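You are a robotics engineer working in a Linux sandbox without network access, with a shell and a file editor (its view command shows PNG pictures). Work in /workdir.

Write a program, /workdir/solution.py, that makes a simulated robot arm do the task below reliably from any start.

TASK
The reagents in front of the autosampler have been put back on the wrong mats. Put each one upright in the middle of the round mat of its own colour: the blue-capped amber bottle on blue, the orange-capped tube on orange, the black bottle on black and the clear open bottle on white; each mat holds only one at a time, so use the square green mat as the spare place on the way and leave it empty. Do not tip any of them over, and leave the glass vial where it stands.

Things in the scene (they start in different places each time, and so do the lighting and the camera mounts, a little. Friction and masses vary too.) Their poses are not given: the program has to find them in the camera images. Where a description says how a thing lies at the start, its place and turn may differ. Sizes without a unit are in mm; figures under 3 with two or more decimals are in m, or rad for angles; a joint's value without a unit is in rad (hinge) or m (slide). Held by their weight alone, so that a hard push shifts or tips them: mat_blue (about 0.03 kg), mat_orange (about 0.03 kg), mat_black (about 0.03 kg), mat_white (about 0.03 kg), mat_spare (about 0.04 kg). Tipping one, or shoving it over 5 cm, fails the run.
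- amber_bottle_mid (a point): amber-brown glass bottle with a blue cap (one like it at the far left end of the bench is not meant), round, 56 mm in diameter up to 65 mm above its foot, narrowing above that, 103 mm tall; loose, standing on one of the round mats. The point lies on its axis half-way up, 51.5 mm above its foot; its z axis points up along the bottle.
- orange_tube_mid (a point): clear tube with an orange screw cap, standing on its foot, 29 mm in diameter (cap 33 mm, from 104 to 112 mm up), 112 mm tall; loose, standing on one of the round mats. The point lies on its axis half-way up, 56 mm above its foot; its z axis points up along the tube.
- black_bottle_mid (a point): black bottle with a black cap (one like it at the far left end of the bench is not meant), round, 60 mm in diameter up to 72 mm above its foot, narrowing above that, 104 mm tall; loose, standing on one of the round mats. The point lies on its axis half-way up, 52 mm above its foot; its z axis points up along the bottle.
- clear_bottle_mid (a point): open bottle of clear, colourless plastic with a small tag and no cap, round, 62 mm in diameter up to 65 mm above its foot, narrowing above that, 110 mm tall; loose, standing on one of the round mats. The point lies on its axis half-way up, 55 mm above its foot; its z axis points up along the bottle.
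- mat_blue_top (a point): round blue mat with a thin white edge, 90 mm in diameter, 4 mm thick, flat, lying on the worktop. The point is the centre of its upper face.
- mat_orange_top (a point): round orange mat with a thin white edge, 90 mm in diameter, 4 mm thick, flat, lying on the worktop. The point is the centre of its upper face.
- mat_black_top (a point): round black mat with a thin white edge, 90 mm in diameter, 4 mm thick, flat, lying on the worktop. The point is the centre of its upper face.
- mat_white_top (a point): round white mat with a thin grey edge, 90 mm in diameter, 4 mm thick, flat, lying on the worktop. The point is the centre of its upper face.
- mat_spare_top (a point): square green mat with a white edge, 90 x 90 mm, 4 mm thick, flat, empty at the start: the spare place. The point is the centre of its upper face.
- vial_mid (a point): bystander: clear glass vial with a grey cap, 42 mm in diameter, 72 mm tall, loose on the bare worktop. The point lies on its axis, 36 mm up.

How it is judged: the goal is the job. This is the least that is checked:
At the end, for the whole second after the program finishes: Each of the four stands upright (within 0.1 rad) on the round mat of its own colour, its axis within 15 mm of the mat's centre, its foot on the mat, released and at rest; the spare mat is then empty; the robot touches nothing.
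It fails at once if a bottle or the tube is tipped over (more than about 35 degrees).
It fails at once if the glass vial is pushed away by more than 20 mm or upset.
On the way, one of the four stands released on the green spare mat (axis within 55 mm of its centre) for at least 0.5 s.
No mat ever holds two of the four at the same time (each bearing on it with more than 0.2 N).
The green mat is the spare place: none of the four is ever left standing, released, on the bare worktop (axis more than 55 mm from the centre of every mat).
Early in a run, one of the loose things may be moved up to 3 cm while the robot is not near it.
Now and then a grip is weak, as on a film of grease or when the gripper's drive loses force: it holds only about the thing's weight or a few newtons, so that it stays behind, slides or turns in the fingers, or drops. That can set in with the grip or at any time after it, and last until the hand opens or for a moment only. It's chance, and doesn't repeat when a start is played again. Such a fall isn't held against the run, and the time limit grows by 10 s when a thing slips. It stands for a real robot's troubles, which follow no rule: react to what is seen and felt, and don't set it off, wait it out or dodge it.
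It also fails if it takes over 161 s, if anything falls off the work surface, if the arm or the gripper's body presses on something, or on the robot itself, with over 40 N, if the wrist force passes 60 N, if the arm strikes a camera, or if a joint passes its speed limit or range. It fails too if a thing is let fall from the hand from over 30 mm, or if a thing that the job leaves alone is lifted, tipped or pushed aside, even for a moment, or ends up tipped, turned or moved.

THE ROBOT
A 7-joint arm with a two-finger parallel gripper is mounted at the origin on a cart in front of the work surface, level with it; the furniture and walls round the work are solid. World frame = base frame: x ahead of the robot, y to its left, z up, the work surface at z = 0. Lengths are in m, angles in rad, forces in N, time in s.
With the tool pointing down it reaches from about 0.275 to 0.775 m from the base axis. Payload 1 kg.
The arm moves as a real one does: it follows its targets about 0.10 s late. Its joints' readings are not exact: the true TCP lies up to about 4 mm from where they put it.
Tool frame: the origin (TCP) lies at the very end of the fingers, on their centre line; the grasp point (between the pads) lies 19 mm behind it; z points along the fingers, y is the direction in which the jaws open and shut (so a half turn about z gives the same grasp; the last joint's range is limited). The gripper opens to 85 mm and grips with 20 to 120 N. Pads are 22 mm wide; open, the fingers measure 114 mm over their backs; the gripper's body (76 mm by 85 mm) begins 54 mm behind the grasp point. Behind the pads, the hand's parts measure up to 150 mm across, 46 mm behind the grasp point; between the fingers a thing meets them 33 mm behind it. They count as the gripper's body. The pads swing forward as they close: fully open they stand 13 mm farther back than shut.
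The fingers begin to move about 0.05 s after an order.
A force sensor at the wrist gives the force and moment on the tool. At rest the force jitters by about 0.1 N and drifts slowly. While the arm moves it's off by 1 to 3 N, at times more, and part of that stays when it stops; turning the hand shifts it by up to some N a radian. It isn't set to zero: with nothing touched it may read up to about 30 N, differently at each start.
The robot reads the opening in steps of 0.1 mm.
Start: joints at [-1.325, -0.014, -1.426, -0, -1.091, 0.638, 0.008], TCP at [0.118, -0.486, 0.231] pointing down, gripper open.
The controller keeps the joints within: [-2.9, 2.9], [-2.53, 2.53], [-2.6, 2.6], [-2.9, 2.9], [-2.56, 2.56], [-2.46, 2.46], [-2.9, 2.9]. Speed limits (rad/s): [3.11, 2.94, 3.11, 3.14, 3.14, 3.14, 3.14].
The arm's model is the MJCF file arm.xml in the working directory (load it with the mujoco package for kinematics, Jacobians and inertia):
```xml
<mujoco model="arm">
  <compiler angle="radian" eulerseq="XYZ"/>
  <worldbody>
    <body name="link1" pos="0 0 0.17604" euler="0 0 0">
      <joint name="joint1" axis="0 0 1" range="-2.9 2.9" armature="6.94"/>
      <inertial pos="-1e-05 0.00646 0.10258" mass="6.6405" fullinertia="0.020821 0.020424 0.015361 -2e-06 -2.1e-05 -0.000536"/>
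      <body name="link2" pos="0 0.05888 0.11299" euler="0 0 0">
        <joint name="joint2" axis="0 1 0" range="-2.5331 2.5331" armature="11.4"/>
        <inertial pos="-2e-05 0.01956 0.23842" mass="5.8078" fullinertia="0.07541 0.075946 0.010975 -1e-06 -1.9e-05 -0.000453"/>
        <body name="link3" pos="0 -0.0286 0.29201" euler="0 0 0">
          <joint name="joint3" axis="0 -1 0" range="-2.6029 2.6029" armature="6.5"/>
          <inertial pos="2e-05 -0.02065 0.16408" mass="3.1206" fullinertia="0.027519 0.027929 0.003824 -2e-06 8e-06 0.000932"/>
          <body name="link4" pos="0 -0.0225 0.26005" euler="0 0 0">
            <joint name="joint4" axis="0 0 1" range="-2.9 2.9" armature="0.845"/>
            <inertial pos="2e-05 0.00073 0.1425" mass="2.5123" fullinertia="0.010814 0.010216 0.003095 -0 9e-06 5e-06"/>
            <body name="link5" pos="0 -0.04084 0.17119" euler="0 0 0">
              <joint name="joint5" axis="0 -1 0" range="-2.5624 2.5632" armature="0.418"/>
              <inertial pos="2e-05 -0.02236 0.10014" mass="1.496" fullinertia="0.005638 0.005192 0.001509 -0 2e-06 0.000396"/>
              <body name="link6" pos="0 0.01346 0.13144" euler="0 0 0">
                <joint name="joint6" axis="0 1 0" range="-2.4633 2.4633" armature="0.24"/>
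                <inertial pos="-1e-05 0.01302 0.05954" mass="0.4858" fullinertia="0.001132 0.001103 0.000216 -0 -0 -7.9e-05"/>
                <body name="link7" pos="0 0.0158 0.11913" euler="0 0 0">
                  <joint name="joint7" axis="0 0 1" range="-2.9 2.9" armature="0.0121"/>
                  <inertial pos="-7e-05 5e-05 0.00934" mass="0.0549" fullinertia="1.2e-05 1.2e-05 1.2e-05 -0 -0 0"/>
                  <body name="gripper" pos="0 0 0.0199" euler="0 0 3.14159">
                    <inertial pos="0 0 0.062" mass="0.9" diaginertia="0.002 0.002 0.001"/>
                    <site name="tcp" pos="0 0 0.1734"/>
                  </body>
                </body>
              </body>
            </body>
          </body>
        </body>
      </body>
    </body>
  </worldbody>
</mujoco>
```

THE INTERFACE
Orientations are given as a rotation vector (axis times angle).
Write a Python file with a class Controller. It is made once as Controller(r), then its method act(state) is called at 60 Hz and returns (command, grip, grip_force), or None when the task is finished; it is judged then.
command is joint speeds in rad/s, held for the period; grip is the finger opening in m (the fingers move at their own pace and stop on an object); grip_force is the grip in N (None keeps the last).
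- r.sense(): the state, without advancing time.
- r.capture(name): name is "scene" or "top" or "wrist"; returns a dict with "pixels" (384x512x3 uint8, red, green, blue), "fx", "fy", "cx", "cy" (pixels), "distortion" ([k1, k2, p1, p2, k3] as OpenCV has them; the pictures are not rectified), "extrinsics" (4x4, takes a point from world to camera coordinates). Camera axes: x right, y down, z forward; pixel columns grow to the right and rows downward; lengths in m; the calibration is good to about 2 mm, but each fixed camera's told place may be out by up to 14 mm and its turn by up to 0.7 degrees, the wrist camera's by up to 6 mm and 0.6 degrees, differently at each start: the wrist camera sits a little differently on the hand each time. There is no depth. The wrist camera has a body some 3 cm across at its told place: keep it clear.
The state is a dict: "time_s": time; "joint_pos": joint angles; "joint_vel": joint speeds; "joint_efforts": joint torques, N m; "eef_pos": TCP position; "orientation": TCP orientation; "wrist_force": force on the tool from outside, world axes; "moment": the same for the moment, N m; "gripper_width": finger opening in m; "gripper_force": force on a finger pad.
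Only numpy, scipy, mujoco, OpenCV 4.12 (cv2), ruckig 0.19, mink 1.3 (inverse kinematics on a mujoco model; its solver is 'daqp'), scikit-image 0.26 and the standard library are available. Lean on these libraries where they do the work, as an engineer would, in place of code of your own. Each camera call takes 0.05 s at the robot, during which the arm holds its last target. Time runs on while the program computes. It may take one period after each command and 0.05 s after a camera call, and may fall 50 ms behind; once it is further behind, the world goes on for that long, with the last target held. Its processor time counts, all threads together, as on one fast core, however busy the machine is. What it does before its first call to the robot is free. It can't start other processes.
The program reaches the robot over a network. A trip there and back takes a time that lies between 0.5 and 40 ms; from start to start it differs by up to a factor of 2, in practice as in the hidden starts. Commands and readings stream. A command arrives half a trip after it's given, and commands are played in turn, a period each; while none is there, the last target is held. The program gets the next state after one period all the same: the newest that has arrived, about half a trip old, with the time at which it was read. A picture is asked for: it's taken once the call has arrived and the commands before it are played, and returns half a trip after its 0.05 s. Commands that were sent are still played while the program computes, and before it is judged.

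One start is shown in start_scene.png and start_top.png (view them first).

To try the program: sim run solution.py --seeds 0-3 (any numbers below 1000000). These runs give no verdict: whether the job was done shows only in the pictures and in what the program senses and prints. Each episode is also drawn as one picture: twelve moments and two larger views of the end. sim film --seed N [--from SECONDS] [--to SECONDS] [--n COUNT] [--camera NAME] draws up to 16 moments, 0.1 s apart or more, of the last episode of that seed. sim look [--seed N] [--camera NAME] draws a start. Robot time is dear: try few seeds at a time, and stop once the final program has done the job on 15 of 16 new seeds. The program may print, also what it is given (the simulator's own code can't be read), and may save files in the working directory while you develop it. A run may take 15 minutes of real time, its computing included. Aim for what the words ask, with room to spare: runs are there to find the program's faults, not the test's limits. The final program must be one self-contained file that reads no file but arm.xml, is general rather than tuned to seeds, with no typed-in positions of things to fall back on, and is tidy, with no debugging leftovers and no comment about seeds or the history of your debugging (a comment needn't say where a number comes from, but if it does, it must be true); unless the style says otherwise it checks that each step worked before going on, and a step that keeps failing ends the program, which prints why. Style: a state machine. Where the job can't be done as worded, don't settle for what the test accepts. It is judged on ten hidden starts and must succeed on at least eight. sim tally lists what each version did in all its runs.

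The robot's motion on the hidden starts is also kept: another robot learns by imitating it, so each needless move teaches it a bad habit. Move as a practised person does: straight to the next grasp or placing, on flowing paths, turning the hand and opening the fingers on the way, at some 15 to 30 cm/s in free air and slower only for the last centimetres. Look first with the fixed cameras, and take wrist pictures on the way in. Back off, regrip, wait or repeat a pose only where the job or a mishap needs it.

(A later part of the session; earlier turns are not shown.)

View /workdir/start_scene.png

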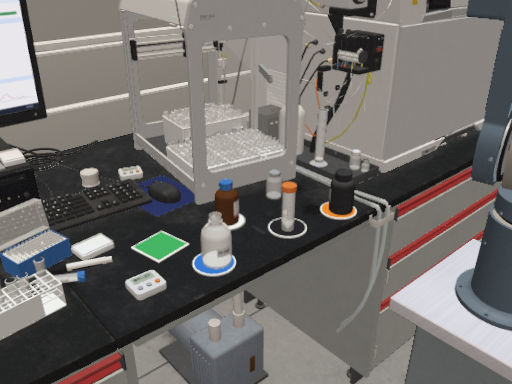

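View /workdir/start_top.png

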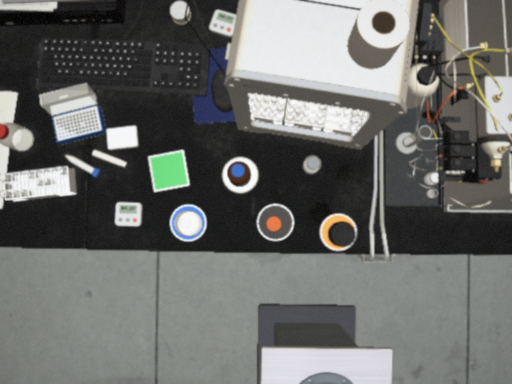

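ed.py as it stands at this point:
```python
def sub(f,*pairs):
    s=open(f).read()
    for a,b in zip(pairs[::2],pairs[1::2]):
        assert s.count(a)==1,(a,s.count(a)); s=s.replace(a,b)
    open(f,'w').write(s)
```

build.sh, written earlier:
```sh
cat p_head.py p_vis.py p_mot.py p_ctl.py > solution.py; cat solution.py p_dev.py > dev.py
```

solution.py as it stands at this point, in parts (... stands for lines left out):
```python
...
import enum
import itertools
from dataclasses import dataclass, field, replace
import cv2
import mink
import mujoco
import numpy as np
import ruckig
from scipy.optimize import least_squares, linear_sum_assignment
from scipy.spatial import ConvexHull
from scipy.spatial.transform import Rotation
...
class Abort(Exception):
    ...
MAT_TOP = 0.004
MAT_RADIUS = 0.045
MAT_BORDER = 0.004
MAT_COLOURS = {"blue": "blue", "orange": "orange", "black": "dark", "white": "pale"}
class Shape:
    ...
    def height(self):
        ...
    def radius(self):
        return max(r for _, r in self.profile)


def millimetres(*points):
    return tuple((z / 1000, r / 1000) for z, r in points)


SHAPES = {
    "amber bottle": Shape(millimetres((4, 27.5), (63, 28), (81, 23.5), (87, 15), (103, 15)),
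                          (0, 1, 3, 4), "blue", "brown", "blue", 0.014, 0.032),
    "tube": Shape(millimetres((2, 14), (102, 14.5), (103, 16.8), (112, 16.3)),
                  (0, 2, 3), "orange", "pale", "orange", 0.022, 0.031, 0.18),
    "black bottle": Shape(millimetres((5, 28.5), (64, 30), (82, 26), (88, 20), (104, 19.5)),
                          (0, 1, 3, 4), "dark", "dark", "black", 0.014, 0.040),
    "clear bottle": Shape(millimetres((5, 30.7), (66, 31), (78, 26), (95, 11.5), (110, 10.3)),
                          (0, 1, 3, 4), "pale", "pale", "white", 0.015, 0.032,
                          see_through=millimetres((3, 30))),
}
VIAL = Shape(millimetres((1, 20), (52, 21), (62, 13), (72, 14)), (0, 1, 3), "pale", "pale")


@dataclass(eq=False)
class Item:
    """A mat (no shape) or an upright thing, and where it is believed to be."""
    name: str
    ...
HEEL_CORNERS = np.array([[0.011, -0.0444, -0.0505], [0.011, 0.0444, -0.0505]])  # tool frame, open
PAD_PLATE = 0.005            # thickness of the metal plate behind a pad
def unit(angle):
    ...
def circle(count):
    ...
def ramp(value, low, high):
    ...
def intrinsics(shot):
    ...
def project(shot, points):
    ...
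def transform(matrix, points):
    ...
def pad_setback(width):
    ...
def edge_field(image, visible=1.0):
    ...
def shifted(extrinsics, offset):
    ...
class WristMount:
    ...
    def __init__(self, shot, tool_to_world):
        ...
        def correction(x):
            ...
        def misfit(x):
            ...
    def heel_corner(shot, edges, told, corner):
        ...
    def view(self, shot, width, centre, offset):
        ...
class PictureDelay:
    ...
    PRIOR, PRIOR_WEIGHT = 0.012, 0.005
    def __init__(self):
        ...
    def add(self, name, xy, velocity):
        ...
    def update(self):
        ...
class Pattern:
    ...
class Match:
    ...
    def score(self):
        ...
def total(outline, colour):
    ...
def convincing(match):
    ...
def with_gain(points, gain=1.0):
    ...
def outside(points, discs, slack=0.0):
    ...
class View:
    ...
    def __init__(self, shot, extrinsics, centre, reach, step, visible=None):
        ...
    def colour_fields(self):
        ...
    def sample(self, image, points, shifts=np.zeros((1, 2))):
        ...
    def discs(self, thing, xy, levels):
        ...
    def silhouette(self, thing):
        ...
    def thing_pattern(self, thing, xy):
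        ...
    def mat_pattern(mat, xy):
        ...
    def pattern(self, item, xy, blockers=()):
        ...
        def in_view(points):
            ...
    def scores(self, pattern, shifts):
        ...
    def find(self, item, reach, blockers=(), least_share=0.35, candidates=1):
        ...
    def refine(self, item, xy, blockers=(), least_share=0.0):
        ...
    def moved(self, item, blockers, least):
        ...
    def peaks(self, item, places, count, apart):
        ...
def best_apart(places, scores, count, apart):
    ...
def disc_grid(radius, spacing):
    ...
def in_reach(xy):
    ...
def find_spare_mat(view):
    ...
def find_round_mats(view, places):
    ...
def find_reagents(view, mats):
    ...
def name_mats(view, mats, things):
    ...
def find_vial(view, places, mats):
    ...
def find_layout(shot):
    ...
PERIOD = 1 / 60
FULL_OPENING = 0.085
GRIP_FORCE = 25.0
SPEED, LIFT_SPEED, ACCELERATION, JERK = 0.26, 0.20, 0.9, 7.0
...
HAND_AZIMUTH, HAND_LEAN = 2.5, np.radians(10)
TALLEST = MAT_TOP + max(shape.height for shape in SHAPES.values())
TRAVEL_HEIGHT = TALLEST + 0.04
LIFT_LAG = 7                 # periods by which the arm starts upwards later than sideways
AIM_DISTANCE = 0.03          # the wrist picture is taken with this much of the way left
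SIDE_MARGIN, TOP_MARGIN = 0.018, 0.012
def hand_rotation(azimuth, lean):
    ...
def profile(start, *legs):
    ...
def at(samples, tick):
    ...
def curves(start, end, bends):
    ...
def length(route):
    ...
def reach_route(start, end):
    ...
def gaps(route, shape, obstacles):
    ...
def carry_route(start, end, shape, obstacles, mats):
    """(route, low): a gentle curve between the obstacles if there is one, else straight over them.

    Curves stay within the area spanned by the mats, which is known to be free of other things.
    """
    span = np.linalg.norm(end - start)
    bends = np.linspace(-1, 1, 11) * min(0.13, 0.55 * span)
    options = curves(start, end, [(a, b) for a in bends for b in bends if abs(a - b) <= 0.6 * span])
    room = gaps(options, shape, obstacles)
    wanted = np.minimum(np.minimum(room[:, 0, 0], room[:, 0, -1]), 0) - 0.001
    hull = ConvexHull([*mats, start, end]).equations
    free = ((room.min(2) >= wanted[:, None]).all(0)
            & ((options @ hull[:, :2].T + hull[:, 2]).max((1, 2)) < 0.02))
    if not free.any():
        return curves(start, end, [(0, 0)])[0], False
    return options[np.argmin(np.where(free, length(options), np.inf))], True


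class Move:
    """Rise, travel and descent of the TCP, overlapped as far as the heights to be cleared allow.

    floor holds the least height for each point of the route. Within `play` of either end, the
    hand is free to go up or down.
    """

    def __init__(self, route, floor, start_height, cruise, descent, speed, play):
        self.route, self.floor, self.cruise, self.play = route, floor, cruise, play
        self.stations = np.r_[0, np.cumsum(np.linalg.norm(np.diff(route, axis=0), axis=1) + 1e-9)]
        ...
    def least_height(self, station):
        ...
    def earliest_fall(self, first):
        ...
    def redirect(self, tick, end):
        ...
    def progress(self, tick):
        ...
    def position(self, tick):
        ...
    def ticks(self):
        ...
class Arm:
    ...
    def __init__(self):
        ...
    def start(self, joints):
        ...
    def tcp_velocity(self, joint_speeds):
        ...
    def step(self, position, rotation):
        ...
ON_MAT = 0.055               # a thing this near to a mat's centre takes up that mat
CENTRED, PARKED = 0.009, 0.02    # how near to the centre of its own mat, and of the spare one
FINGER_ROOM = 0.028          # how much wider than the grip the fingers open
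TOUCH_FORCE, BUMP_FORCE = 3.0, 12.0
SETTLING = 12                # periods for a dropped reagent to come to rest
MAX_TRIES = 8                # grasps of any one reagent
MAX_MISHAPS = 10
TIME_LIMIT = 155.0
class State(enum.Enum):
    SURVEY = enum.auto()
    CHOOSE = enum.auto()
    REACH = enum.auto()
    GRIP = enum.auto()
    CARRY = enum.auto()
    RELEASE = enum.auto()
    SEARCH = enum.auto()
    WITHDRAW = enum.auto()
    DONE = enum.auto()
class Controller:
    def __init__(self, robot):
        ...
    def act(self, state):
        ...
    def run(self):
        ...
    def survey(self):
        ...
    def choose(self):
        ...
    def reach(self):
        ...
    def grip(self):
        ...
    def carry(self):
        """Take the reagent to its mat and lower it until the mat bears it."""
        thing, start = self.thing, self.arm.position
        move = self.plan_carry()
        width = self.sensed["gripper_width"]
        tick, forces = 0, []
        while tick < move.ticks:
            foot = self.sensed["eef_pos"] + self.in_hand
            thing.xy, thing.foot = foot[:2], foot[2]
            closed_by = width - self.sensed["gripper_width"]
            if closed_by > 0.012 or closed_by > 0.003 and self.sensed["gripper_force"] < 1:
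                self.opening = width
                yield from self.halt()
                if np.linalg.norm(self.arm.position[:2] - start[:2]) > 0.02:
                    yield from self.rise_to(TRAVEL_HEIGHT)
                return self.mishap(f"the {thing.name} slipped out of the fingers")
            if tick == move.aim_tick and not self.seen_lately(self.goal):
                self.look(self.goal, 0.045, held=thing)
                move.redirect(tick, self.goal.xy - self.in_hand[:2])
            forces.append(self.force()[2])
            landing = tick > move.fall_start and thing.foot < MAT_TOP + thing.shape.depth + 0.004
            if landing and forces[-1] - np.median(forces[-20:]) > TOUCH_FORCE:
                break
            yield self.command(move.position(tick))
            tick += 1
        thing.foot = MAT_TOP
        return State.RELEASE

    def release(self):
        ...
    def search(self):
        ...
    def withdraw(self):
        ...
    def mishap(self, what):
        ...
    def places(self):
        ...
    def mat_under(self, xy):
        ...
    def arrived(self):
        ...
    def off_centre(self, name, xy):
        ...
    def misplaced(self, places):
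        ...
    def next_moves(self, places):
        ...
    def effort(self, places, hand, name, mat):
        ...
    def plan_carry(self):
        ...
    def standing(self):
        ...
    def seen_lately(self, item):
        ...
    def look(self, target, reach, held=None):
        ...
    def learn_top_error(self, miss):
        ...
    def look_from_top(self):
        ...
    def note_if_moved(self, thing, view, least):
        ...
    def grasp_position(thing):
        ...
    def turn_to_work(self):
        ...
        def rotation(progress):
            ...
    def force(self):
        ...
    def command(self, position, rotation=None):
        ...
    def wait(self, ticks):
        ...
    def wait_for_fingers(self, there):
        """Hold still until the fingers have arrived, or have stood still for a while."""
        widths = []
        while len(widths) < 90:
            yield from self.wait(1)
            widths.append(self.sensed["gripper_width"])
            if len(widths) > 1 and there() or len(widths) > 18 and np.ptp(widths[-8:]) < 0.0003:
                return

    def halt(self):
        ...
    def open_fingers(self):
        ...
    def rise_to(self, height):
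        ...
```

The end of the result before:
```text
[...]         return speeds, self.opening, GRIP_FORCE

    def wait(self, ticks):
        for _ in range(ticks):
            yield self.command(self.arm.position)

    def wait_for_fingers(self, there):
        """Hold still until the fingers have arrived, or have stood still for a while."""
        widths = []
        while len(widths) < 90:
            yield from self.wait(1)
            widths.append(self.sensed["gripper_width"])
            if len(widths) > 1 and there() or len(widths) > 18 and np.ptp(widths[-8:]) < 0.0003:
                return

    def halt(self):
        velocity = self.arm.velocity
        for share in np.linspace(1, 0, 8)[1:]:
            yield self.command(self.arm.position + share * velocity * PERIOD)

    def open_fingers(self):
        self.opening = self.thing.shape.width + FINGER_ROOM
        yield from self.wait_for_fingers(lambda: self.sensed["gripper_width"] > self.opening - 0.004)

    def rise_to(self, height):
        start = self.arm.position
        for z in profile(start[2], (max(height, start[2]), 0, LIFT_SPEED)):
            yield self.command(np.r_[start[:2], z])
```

```bash
cd /workdir; python - <<'E'
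import pickle,numpy as np,itertools as it
out=[];o2=[];rb=[]
for k in [*range(3,16),*range(17,28)]:
    P,L=pickle.load(open('runs/%s.pkl'%k,'rb'))
    for s,g in it.groupby(L,lambda l:l[1]):
        g=list(g)
        F=np.array([l[0]['wrist_force'] for l in g]);f=F[:,2];z=np.array([l[0]['eef_pos'][2] for l in g])
        if s=='CARRY' and len(g)>60:
            d=np.array([f[i]-np.median(f[max(0,i-19):i+1]) for i in range(len(f))]);m=(z<z[0]+.026)&(z>z[-1]+.001)&(np.arange(len(f))>50)
            if m.any(): out.append(d[m].max())
        if s=='REACH' and len(g)>70: rb.append(np.linalg.norm(F[-55:,None]-F[None,-70:],axis=2).max())
print(len(out),np.sort(out)[-12:].round(1),np.median(out),np.sort(rb)[-5:].round(1))
E
```

```text
128 [1.3 1.3 1.3 1.3 1.3 1.4 1.4 1.5 1.7 1.7 1.7 1.8] 0.6859561910756451 [5.  5.1 5.2 5.2 5.4]
```

```bash
cd /workdir; python - <<'E'
from ed import sub
s=open('p_vis.py').read();a=s.index('SHAPES = {');b=s.index('VIAL =')
s=s[:a]+'''SHAPES = {
    "amber bottle": Shape(millimetres((4, 27.5), (63, 28), (81, 23.5), (87, 15), (103, 15)),
                          (0, 1, 3, 4), "blue", "brown", home="blue", depth=0.014, width=0.032),
    "tube": Shape(millimetres((2, 14), (102, 14.5), (103, 16.8), (112, 16.3)),
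                  (0, 2, 3), "orange", "pale", home="orange", depth=0.022, width=0.031, speed=0.18),
    "black bottle": Shape(millimetres((5, 28.5), (64, 30), (82, 26), (88, 20), (104, 19.5)),
                          (0, 1, 3, 4), "dark", "dark", home="black", depth=0.014, width=0.040),
    "clear bottle": Shape(millimetres((5, 30.7), (66, 31), (78, 26), (95, 11.5), (110, 10.3)),
                          (0, 1, 3, 4), "pale", "pale", home="white", depth=0.015, width=0.032,
                          see_through=millimetres((3, 30))),
}
'''+s[b:];open('p_vis.py','w').write(s)
sub('p_ctl.py','closed_by > 0.012 or closed_by > 0.003 and self.sensed["gripper_force"] < 1:','closed_by > 0.012 or (closed_by > 0.003 and self.sensed["gripper_force"] < 1):',
'if len(widths) > 1 and there() or len(widths) > 18 and np.ptp(widths[-8:]) < 0.0003:','if (len(widths) > 1 and there()) or (len(widths) > 18 and np.ptp(widths[-8:]) < 0.0003):')
sub('p_mot.py','''    floor holds the least height for each point of the route. Within `play` of either end, the
    hand is free to go up or down.''','''    floor holds the least height for each point of the route; descent holds the legs of the way
    down from cruise. Within `play` of either end, the hand is free to go up or down.''')
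E
sh build.sh; sim run solution.py --seeds 200-207
```

```text
seed 200: ran (29.9 s, 0.15 s of it while the program computed)
  peaks (forces smoothed over 0.04 s; joint_speed as a share of its limit): {'wrist_N': 10.21, 'joint_speed': 0.31}
  printed:
    Done. Off the centres of their mats: amber bottle 3 mm, tube 0 mm, black bottle 1 mm, clear bottle 2 mm
seed 201: ran (34.85 s, 0.14 s of it while the program computed)
  peaks (forces smoothed over 0.04 s; joint_speed as a share of its limit): {'wrist_N': 11.86, 'joint_speed': 0.28}
  printed:
    Done. Off the centres of their mats: amber bottle 2 mm, tube 0 mm, black bottle 1 mm, clear bottle 2 mm
seed 202: ran (36.06 s, 0.13 s of it while the program computed)
  peaks (forces smoothed over 0.04 s; joint_speed as a share of its limit): {'wrist_N': 19.66, 'joint_speed': 0.43}
  printed:
    Done. Off the centres of their mats: amber bottle 1 mm, tube 2 mm, black bottle 1 mm, clear bottle 2 mm
seed 203: ran (34.17 s, 0.14 s of it while the program computed)
  peaks (forces smoothed over 0.04 s; joint_speed as a share of its limit): {'wrist_N': 9.53, 'joint_speed': 0.34}
  printed:
    Done. Off the centres of their mats: amber bottle 1 mm, tube 2 mm, black bottle 1 mm, clear bottle 1 mm
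seed 204: ran (28.88 s, 0.13 s of it while the program computed)
  peaks (forces smoothed over 0.04 s; joint_speed as a share of its limit): {'wrist_N': 16.4, 'joint_speed': 0.39}
  printed:
    Done. Off the centres of their mats: amber bottle 1 mm, tube 1 mm, black bottle 1 mm, clear bottle 2 mm
seed 205: ran (29.27 s, 0.11 s of it while the program computed)
  peaks (forces smoothed over 0.04 s; joint_speed as a share of its limit): {'wrist_N': 17.69, 'joint_speed': 0.3}
  printed:
    At 9.3 s the black bottle slipped out of the fingers; looking for it.
    Done. Off the centres of their mats: amber bottle 2 mm, tube 1 mm, black bottle 1 mm, clear bottle 1 mm
seed 206: ran (29.62 s, 0.12 s of it while the program computed)
  peaks (forces smoothed over 0.04 s; joint_speed as a share of its limit): {'wrist_N': 15.61, 'joint_speed': 0.26}
  printed:
    Done. Off the centres of their mats: amber bottle 2 mm, tube 3 mm, black bottle 2 mm, clear bottle 2 mm
seed 207: ran (30.18 s, 0.15 s of it while the program computed)
  peaks (forces smoothed over 0.04 s; joint_speed as a share of its limit): {'wrist_N': 8.93, 'joint_speed': 0.29}
  printed:
    Done. Off the centres of their mats: amber bottle 1 mm, tube 1 mm, black bottle 1 mm, clear bottle 3 mm
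seed 200 drawn, picture: /workdir/pics/film_44_200.png
seed 201 drawn, picture: /workdir/pics/film_44_201.png
seed 202 drawn, picture: /workdir/pics/film_44_202.png
seed 203 drawn, picture: /workdir/pics/film_44_203.png
seed 204 drawn, picture: /workdir/pics/film_44_204.png
seed 205 drawn, picture: /workdir/pics/film_44_205.png
seed 206 drawn, picture: /workdir/pics/film_44_206.png
seed 207 drawn, picture: /workdir/pics/film_44_207.png
8 run
```

View /workdir/pics/film_44_205.png

```bash
cd /workdir; sim run solution.py --seeds 208-215
```

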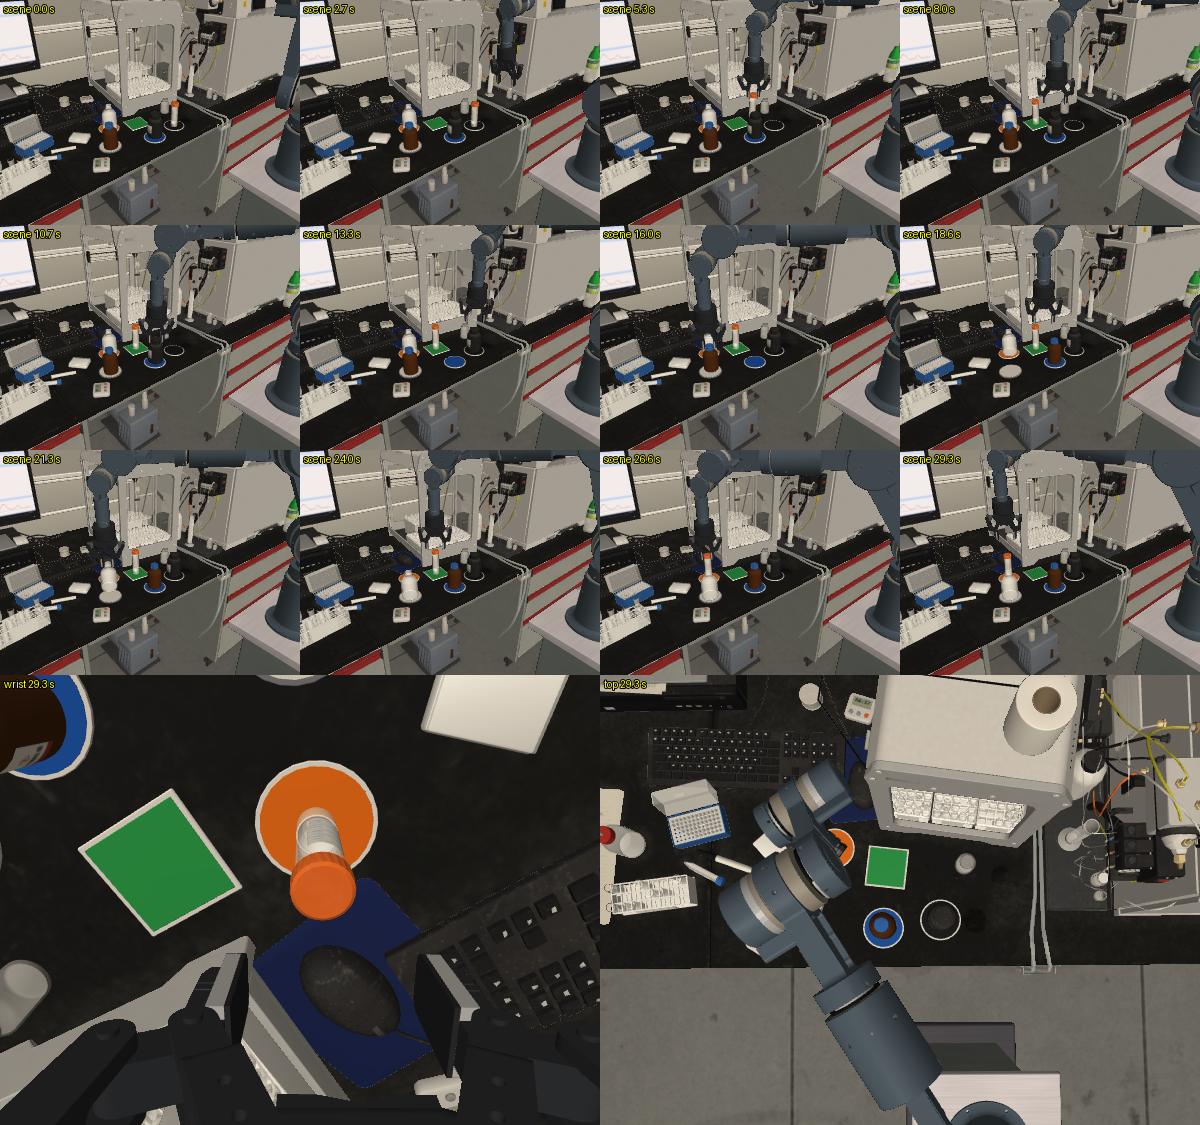

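```text
seed 208: ran (33.08 s, 0.16 s of it while the program computed)
  peaks (forces smoothed over 0.04 s; joint_speed as a share of its limit): {'wrist_N': 34.81, 'joint_speed': 0.4}
  printed:
    Done. Off the centres of their mats: amber bottle 1 mm, tube 1 mm, black bottle 1 mm, clear bottle 0 mm
seed 209: ran (38.5 s, 0.12 s of it while the program computed)
  peaks (forces smoothed over 0.04 s; joint_speed as a share of its limit): {'wrist_N': 20.18, 'joint_speed': 0.36}
  printed:
    At 4.3 s the black bottle slipped out of the fingers; looking for it.
    At 6.4 s the black bottle slipped out of the fingers; looking for it.
    Done. Off the centres of their mats: amber bottle 1 mm, tube 0 mm, black bottle 1 mm, clear bottle 2 mm
seed 210: ran (29.22 s, 0.15 s of it while the program computed)
  peaks (forces smoothed over 0.04 s; joint_speed as a share of its limit): {'wrist_N': 16.24, 'joint_speed': 0.27}
  printed:
    Done. Off the centres of their mats: amber bottle 2 mm, tube 3 mm, black bottle 2 mm, clear bottle 4 mm
seed 211: ran (29.88 s, 0.12 s of it while the program computed)
  peaks (forces smoothed over 0.04 s; joint_speed as a share of its limit): {'wrist_N': 10.23, 'joint_speed': 0.4}
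  printed:
    Done. Off the centres of their mats: amber bottle 3 mm, tube 1 mm, black bottle 1 mm, clear bottle 1 mm
seed 212: ran (31.94 s, 0.14 s of it while the program computed)
  peaks (forces smoothed over 0.04 s; joint_speed as a share of its limit): {'wrist_N': 16.34, 'joint_speed': 0.4}
  printed:
    The tube stands off the centre of the orange mat; setting it right.
    Done. Off the centres of their mats: amber bottle 2 mm, tube 8 mm, black bottle 6 mm, clear bottle 4 mm
seed 213: ran (31.87 s, 0.14 s of it while the program computed)
  peaks (forces smoothed over 0.04 s; joint_speed as a share of its limit): {'wrist_N': 16.15, 'joint_speed': 0.29}
  printed:
    At 9.2 s the clear bottle slipped out of the fingers; looking for it.
    At 16.1 s the amber bottle slipped out of the fingers; looking for it.
    Done. Off the centres of their mats: amber bottle 1 mm, tube 2 mm, black bottle 1 mm, clear bottle 2 mm
seed 214: ran (32.38 s, 0.16 s of it while the program computed)
  peaks (forces smoothed over 0.04 s; joint_speed as a share of its limit): {'wrist_N': 11.78, 'joint_speed': 0.29}
  printed:
    Done. Off the centres of their mats: amber bottle 1 mm, tube 5 mm, black bottle 1 mm, clear bottle 2 mm
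seed 215: ran (30.97 s, 0.12 s of it while the program computed)
  peaks (forces smoothed over 0.04 s; joint_speed as a share of its limit): {'wrist_N': 11.86, 'joint_speed': 0.31}
  printed:
    Done. Off the centres of their mats: amber bottle 3 mm, tube 0 mm, black bottle 2 mm, clear bottle 3 mm
seed 208 drawn, picture: /workdir/pics/film_52_208.png
seed 209 drawn, picture: /workdir/pics/film_52_209.png
seed 210 drawn, picture: /workdir/pics/film_52_210.png
seed 211 drawn, picture: /workdir/pics/film_52_211.png
seed 212 drawn, picture: /workdir/pics/film_52_212.png
seed 213 drawn, picture: /workdir/pics/film_52_213.png
seed 214 drawn, picture: /workdir/pics/film_52_214.png
seed 215 drawn, picture: /workdir/pics/film_52_215.png
8 run
```

```bash
cd /workdir; python - <<'E'
import cv2,numpy as np,glob
T=[]
for s in range(200,216):
    im=cv2.imread(glob.glob('pics/film_*_%d.png'%s)[0])
    up=lambda x:cv2.resize(x,(450,225),interpolation=cv2.INTER_CUBIC)
    t=np.vstack([up(im[85:175,60:240]),up(im[535:625,960:1140]),cv2.resize(im[800:990,740:1060],(450,267))]);cv2.putText(t,str(s),(5,20),0,.7,(0,255,255),2);T.append(t)
for j in (0,1): cv2.imwrite('ab'[j]+'.png',np.vstack([np.hstack(T[i:i+4]) for i in (8*j,8*j+4)]))
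E
sim film --seed 212 --from 0 --to 32 --n 16 --camera wrist; sim tally solution.py
```

View /workdir/a.png

View /workdir/b.png

View /workdir/pics/film_52_208.png

View /workdir/pics/film_52_212.png

```text
picture: /workdir/pics/part_3_212.png
version 1, grab.py: 7 runs, on seeds 0-6; peak wrist force 0 N, highest fall 0 mm, largest shift of a thing to be left alone 0 mm
version 2, explore.py: 1 runs, on seeds 0; peak wrist force 2 N, highest fall 0 mm, largest shift of a thing to be left alone 0 mm
version 3, dev.py: 3 runs, on seeds 0-2; peak wrist force 22 N, highest fall 0 mm, largest shift of a thing to be left alone 0 mm
version 4, dev.py: 4 runs, on seeds 1-4; peak wrist force 22 N, highest fall 0 mm, largest shift of a thing to be left alone 0 mm
version 5, dev.py: 10 runs, on seeds 5-14; peak wrist force 21 N, highest fall 0 mm, largest shift of a thing to be left alone 0 mm
version 6, dev.py: 8 runs, on seeds 11,13,15-20; peak wrist force 27 N, highest fall 0 mm, largest shift of a thing to be left alone 0 mm
version 7, inj.py: 3 runs, on seeds 15,19,21; peak wrist force 22 N, highest fall 19 mm, largest shift of a thing to be left alone 1 mm
version 8, solution.py as it stands: 16 runs, on seeds 200-215; peak wrist force 35 N, highest fall 0 mm, largest shift of a thing to be left alone 0 mm
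```

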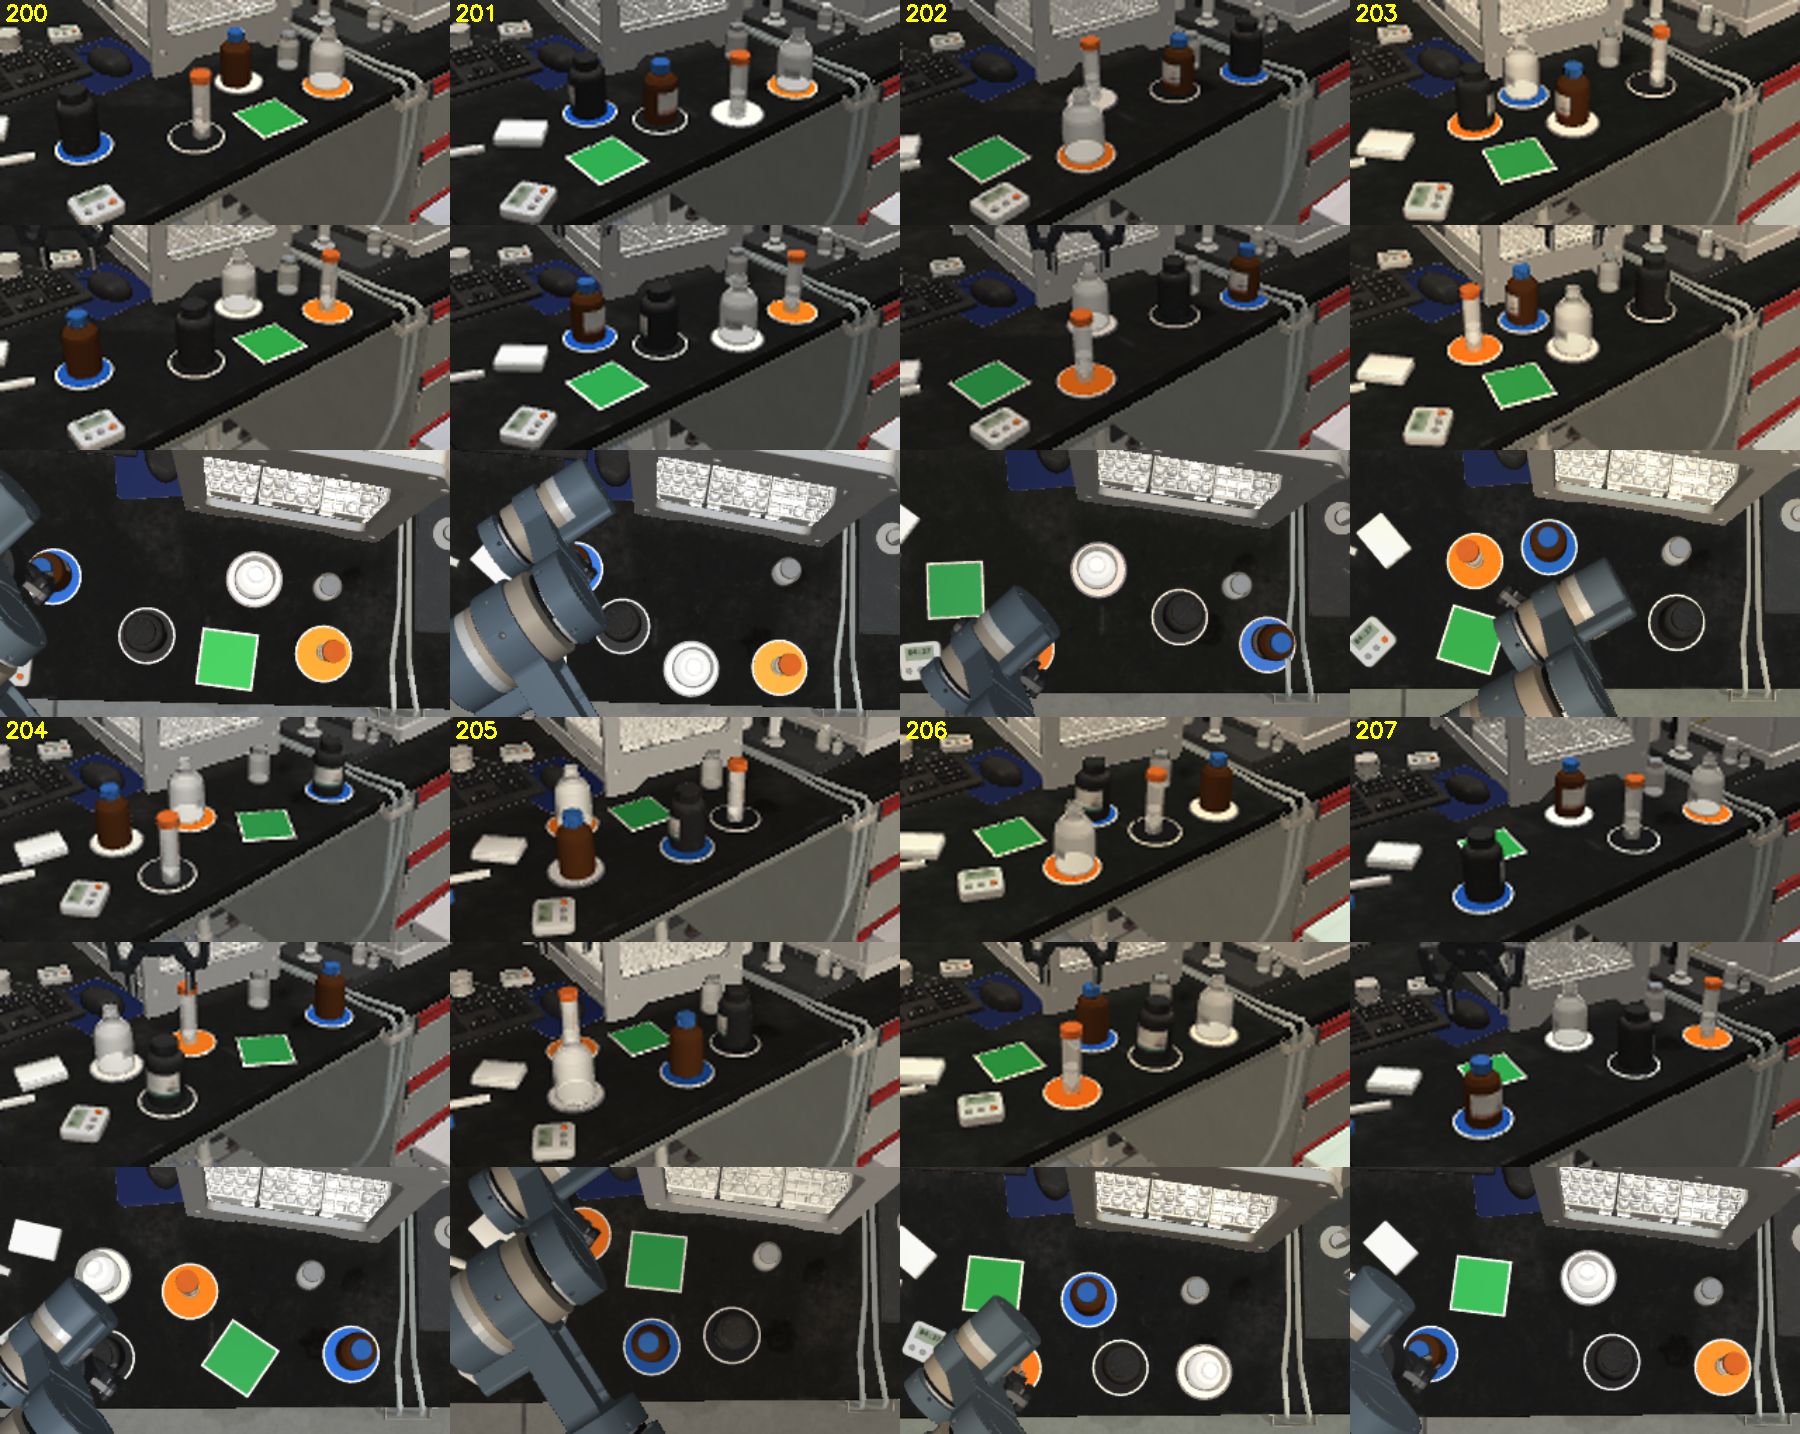

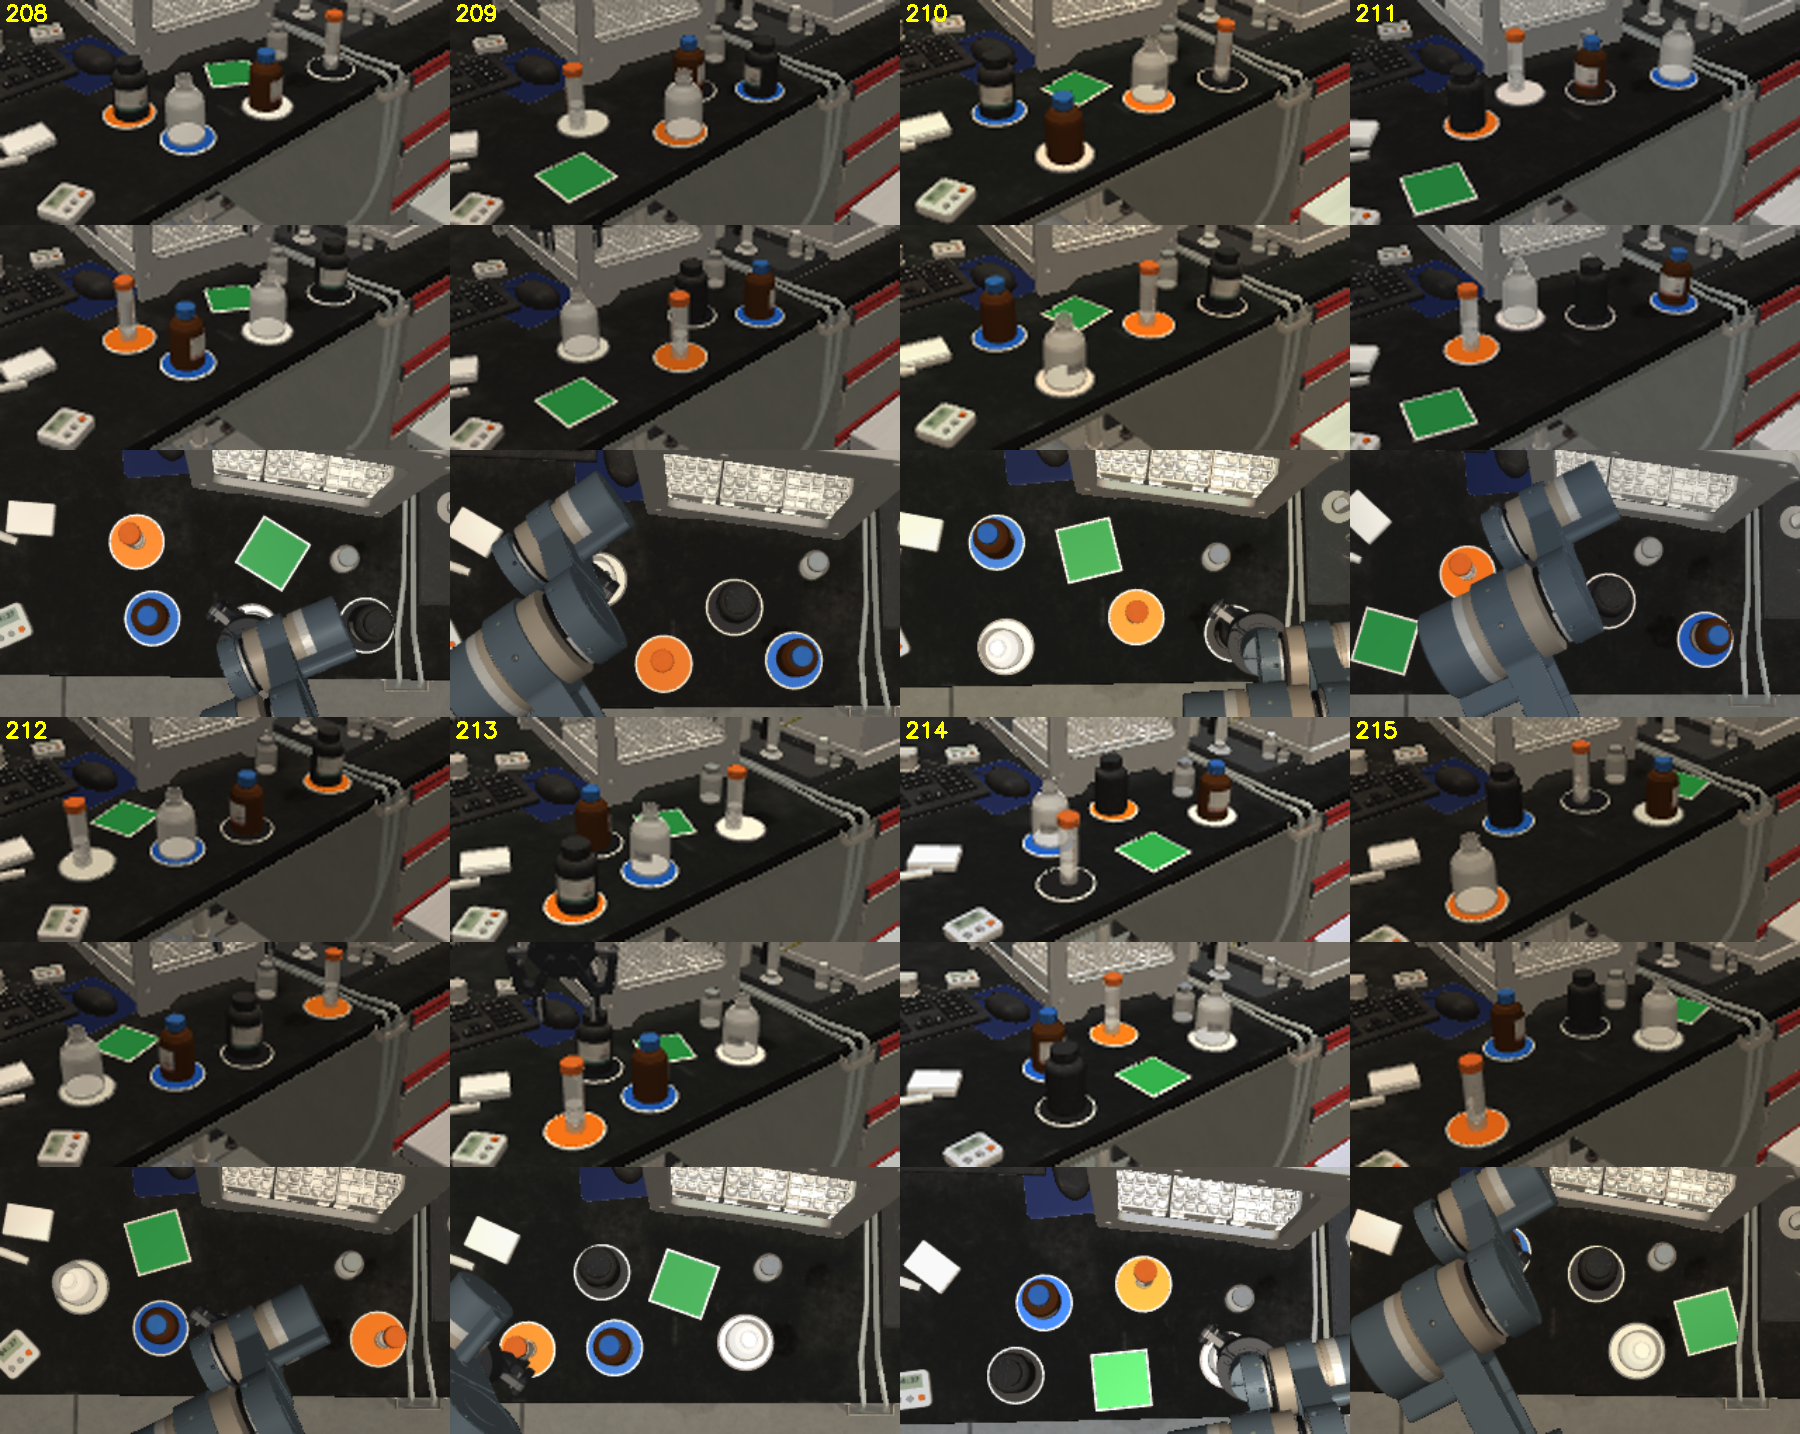

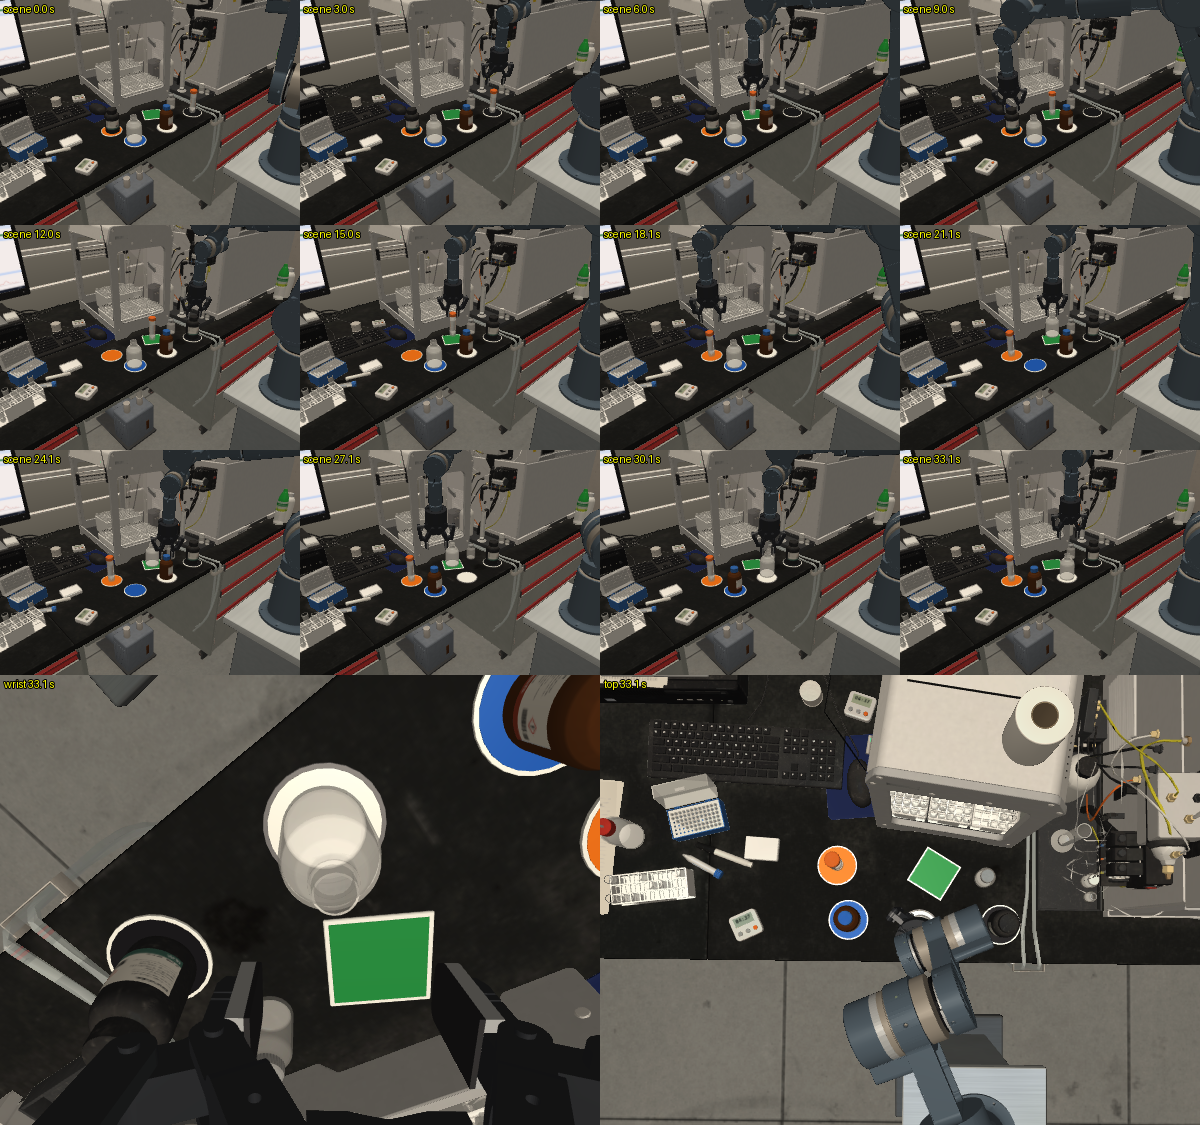

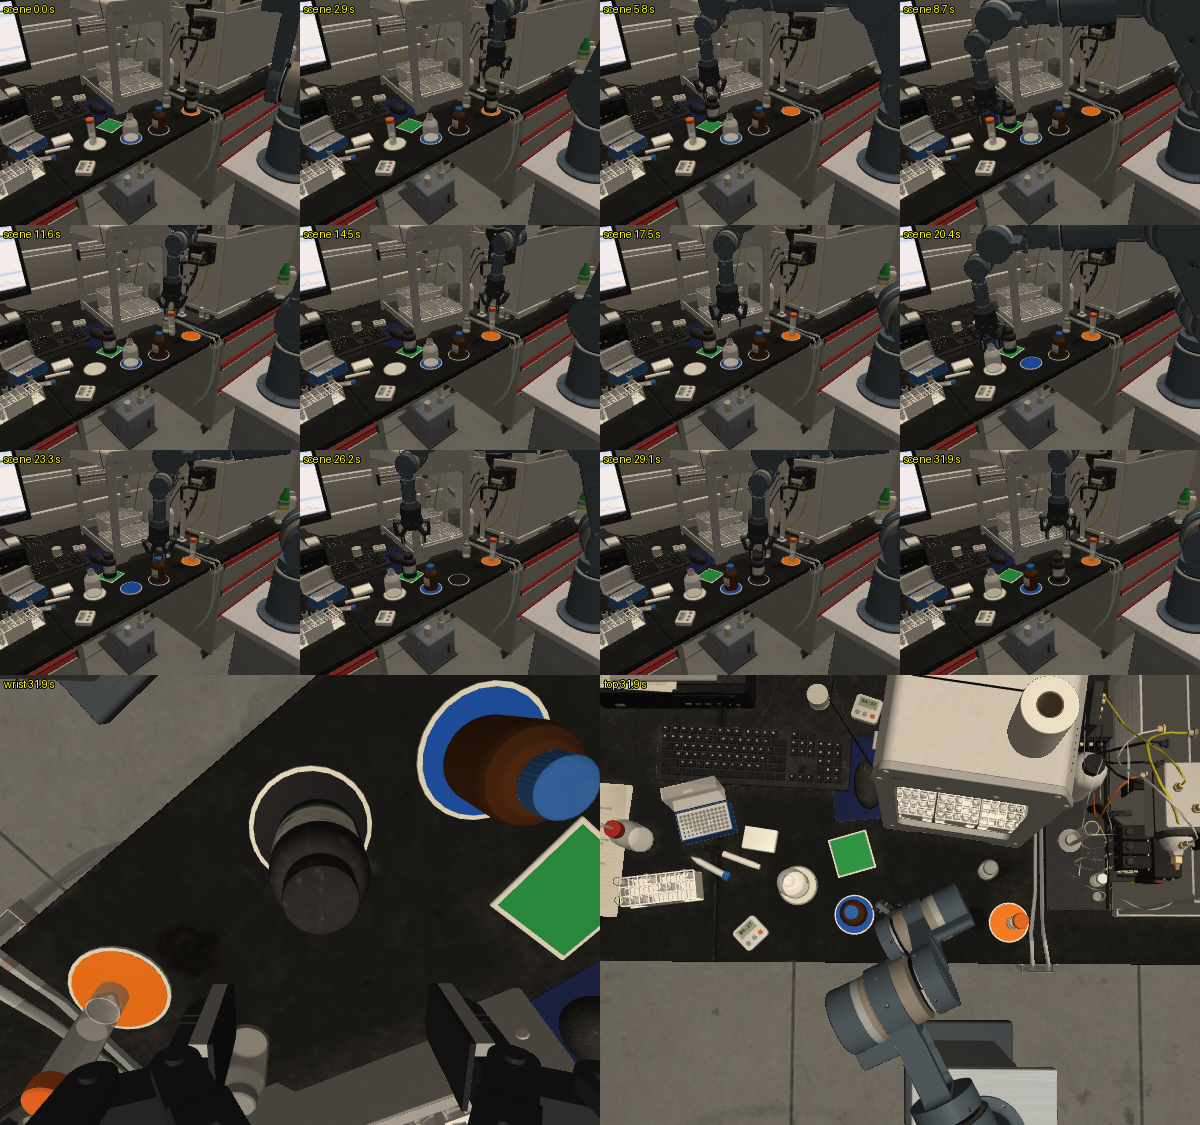

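```bash
cd /workdir; rm -rf runs data looks __pycache__ build.sh a.png b.png c.png p.png s.png t.png scene.png top.png wrist.png p_*.py dev.py inj.py grab.py explore.py geo.py fing.py tv.py tw.py tplan.py show.py plot.py ed.py stats.py cal.py ba.py ba2.py fit.py stress.py tl.py tl2.py tm.py ev.py; ls; sim tally solution.py | tail -1; grep -n -i -E "seed|debug|pickle|open\(" solution.py
```

```text
arm.xml
pics
solution.py
start_scene.png
start_top.png
version 8, solution.py as it stands: 16 runs, on seeds 200-215; peak wrist force 35 N, highest fall 0 mm, largest shift of a thing to be left alone 0 mm
```

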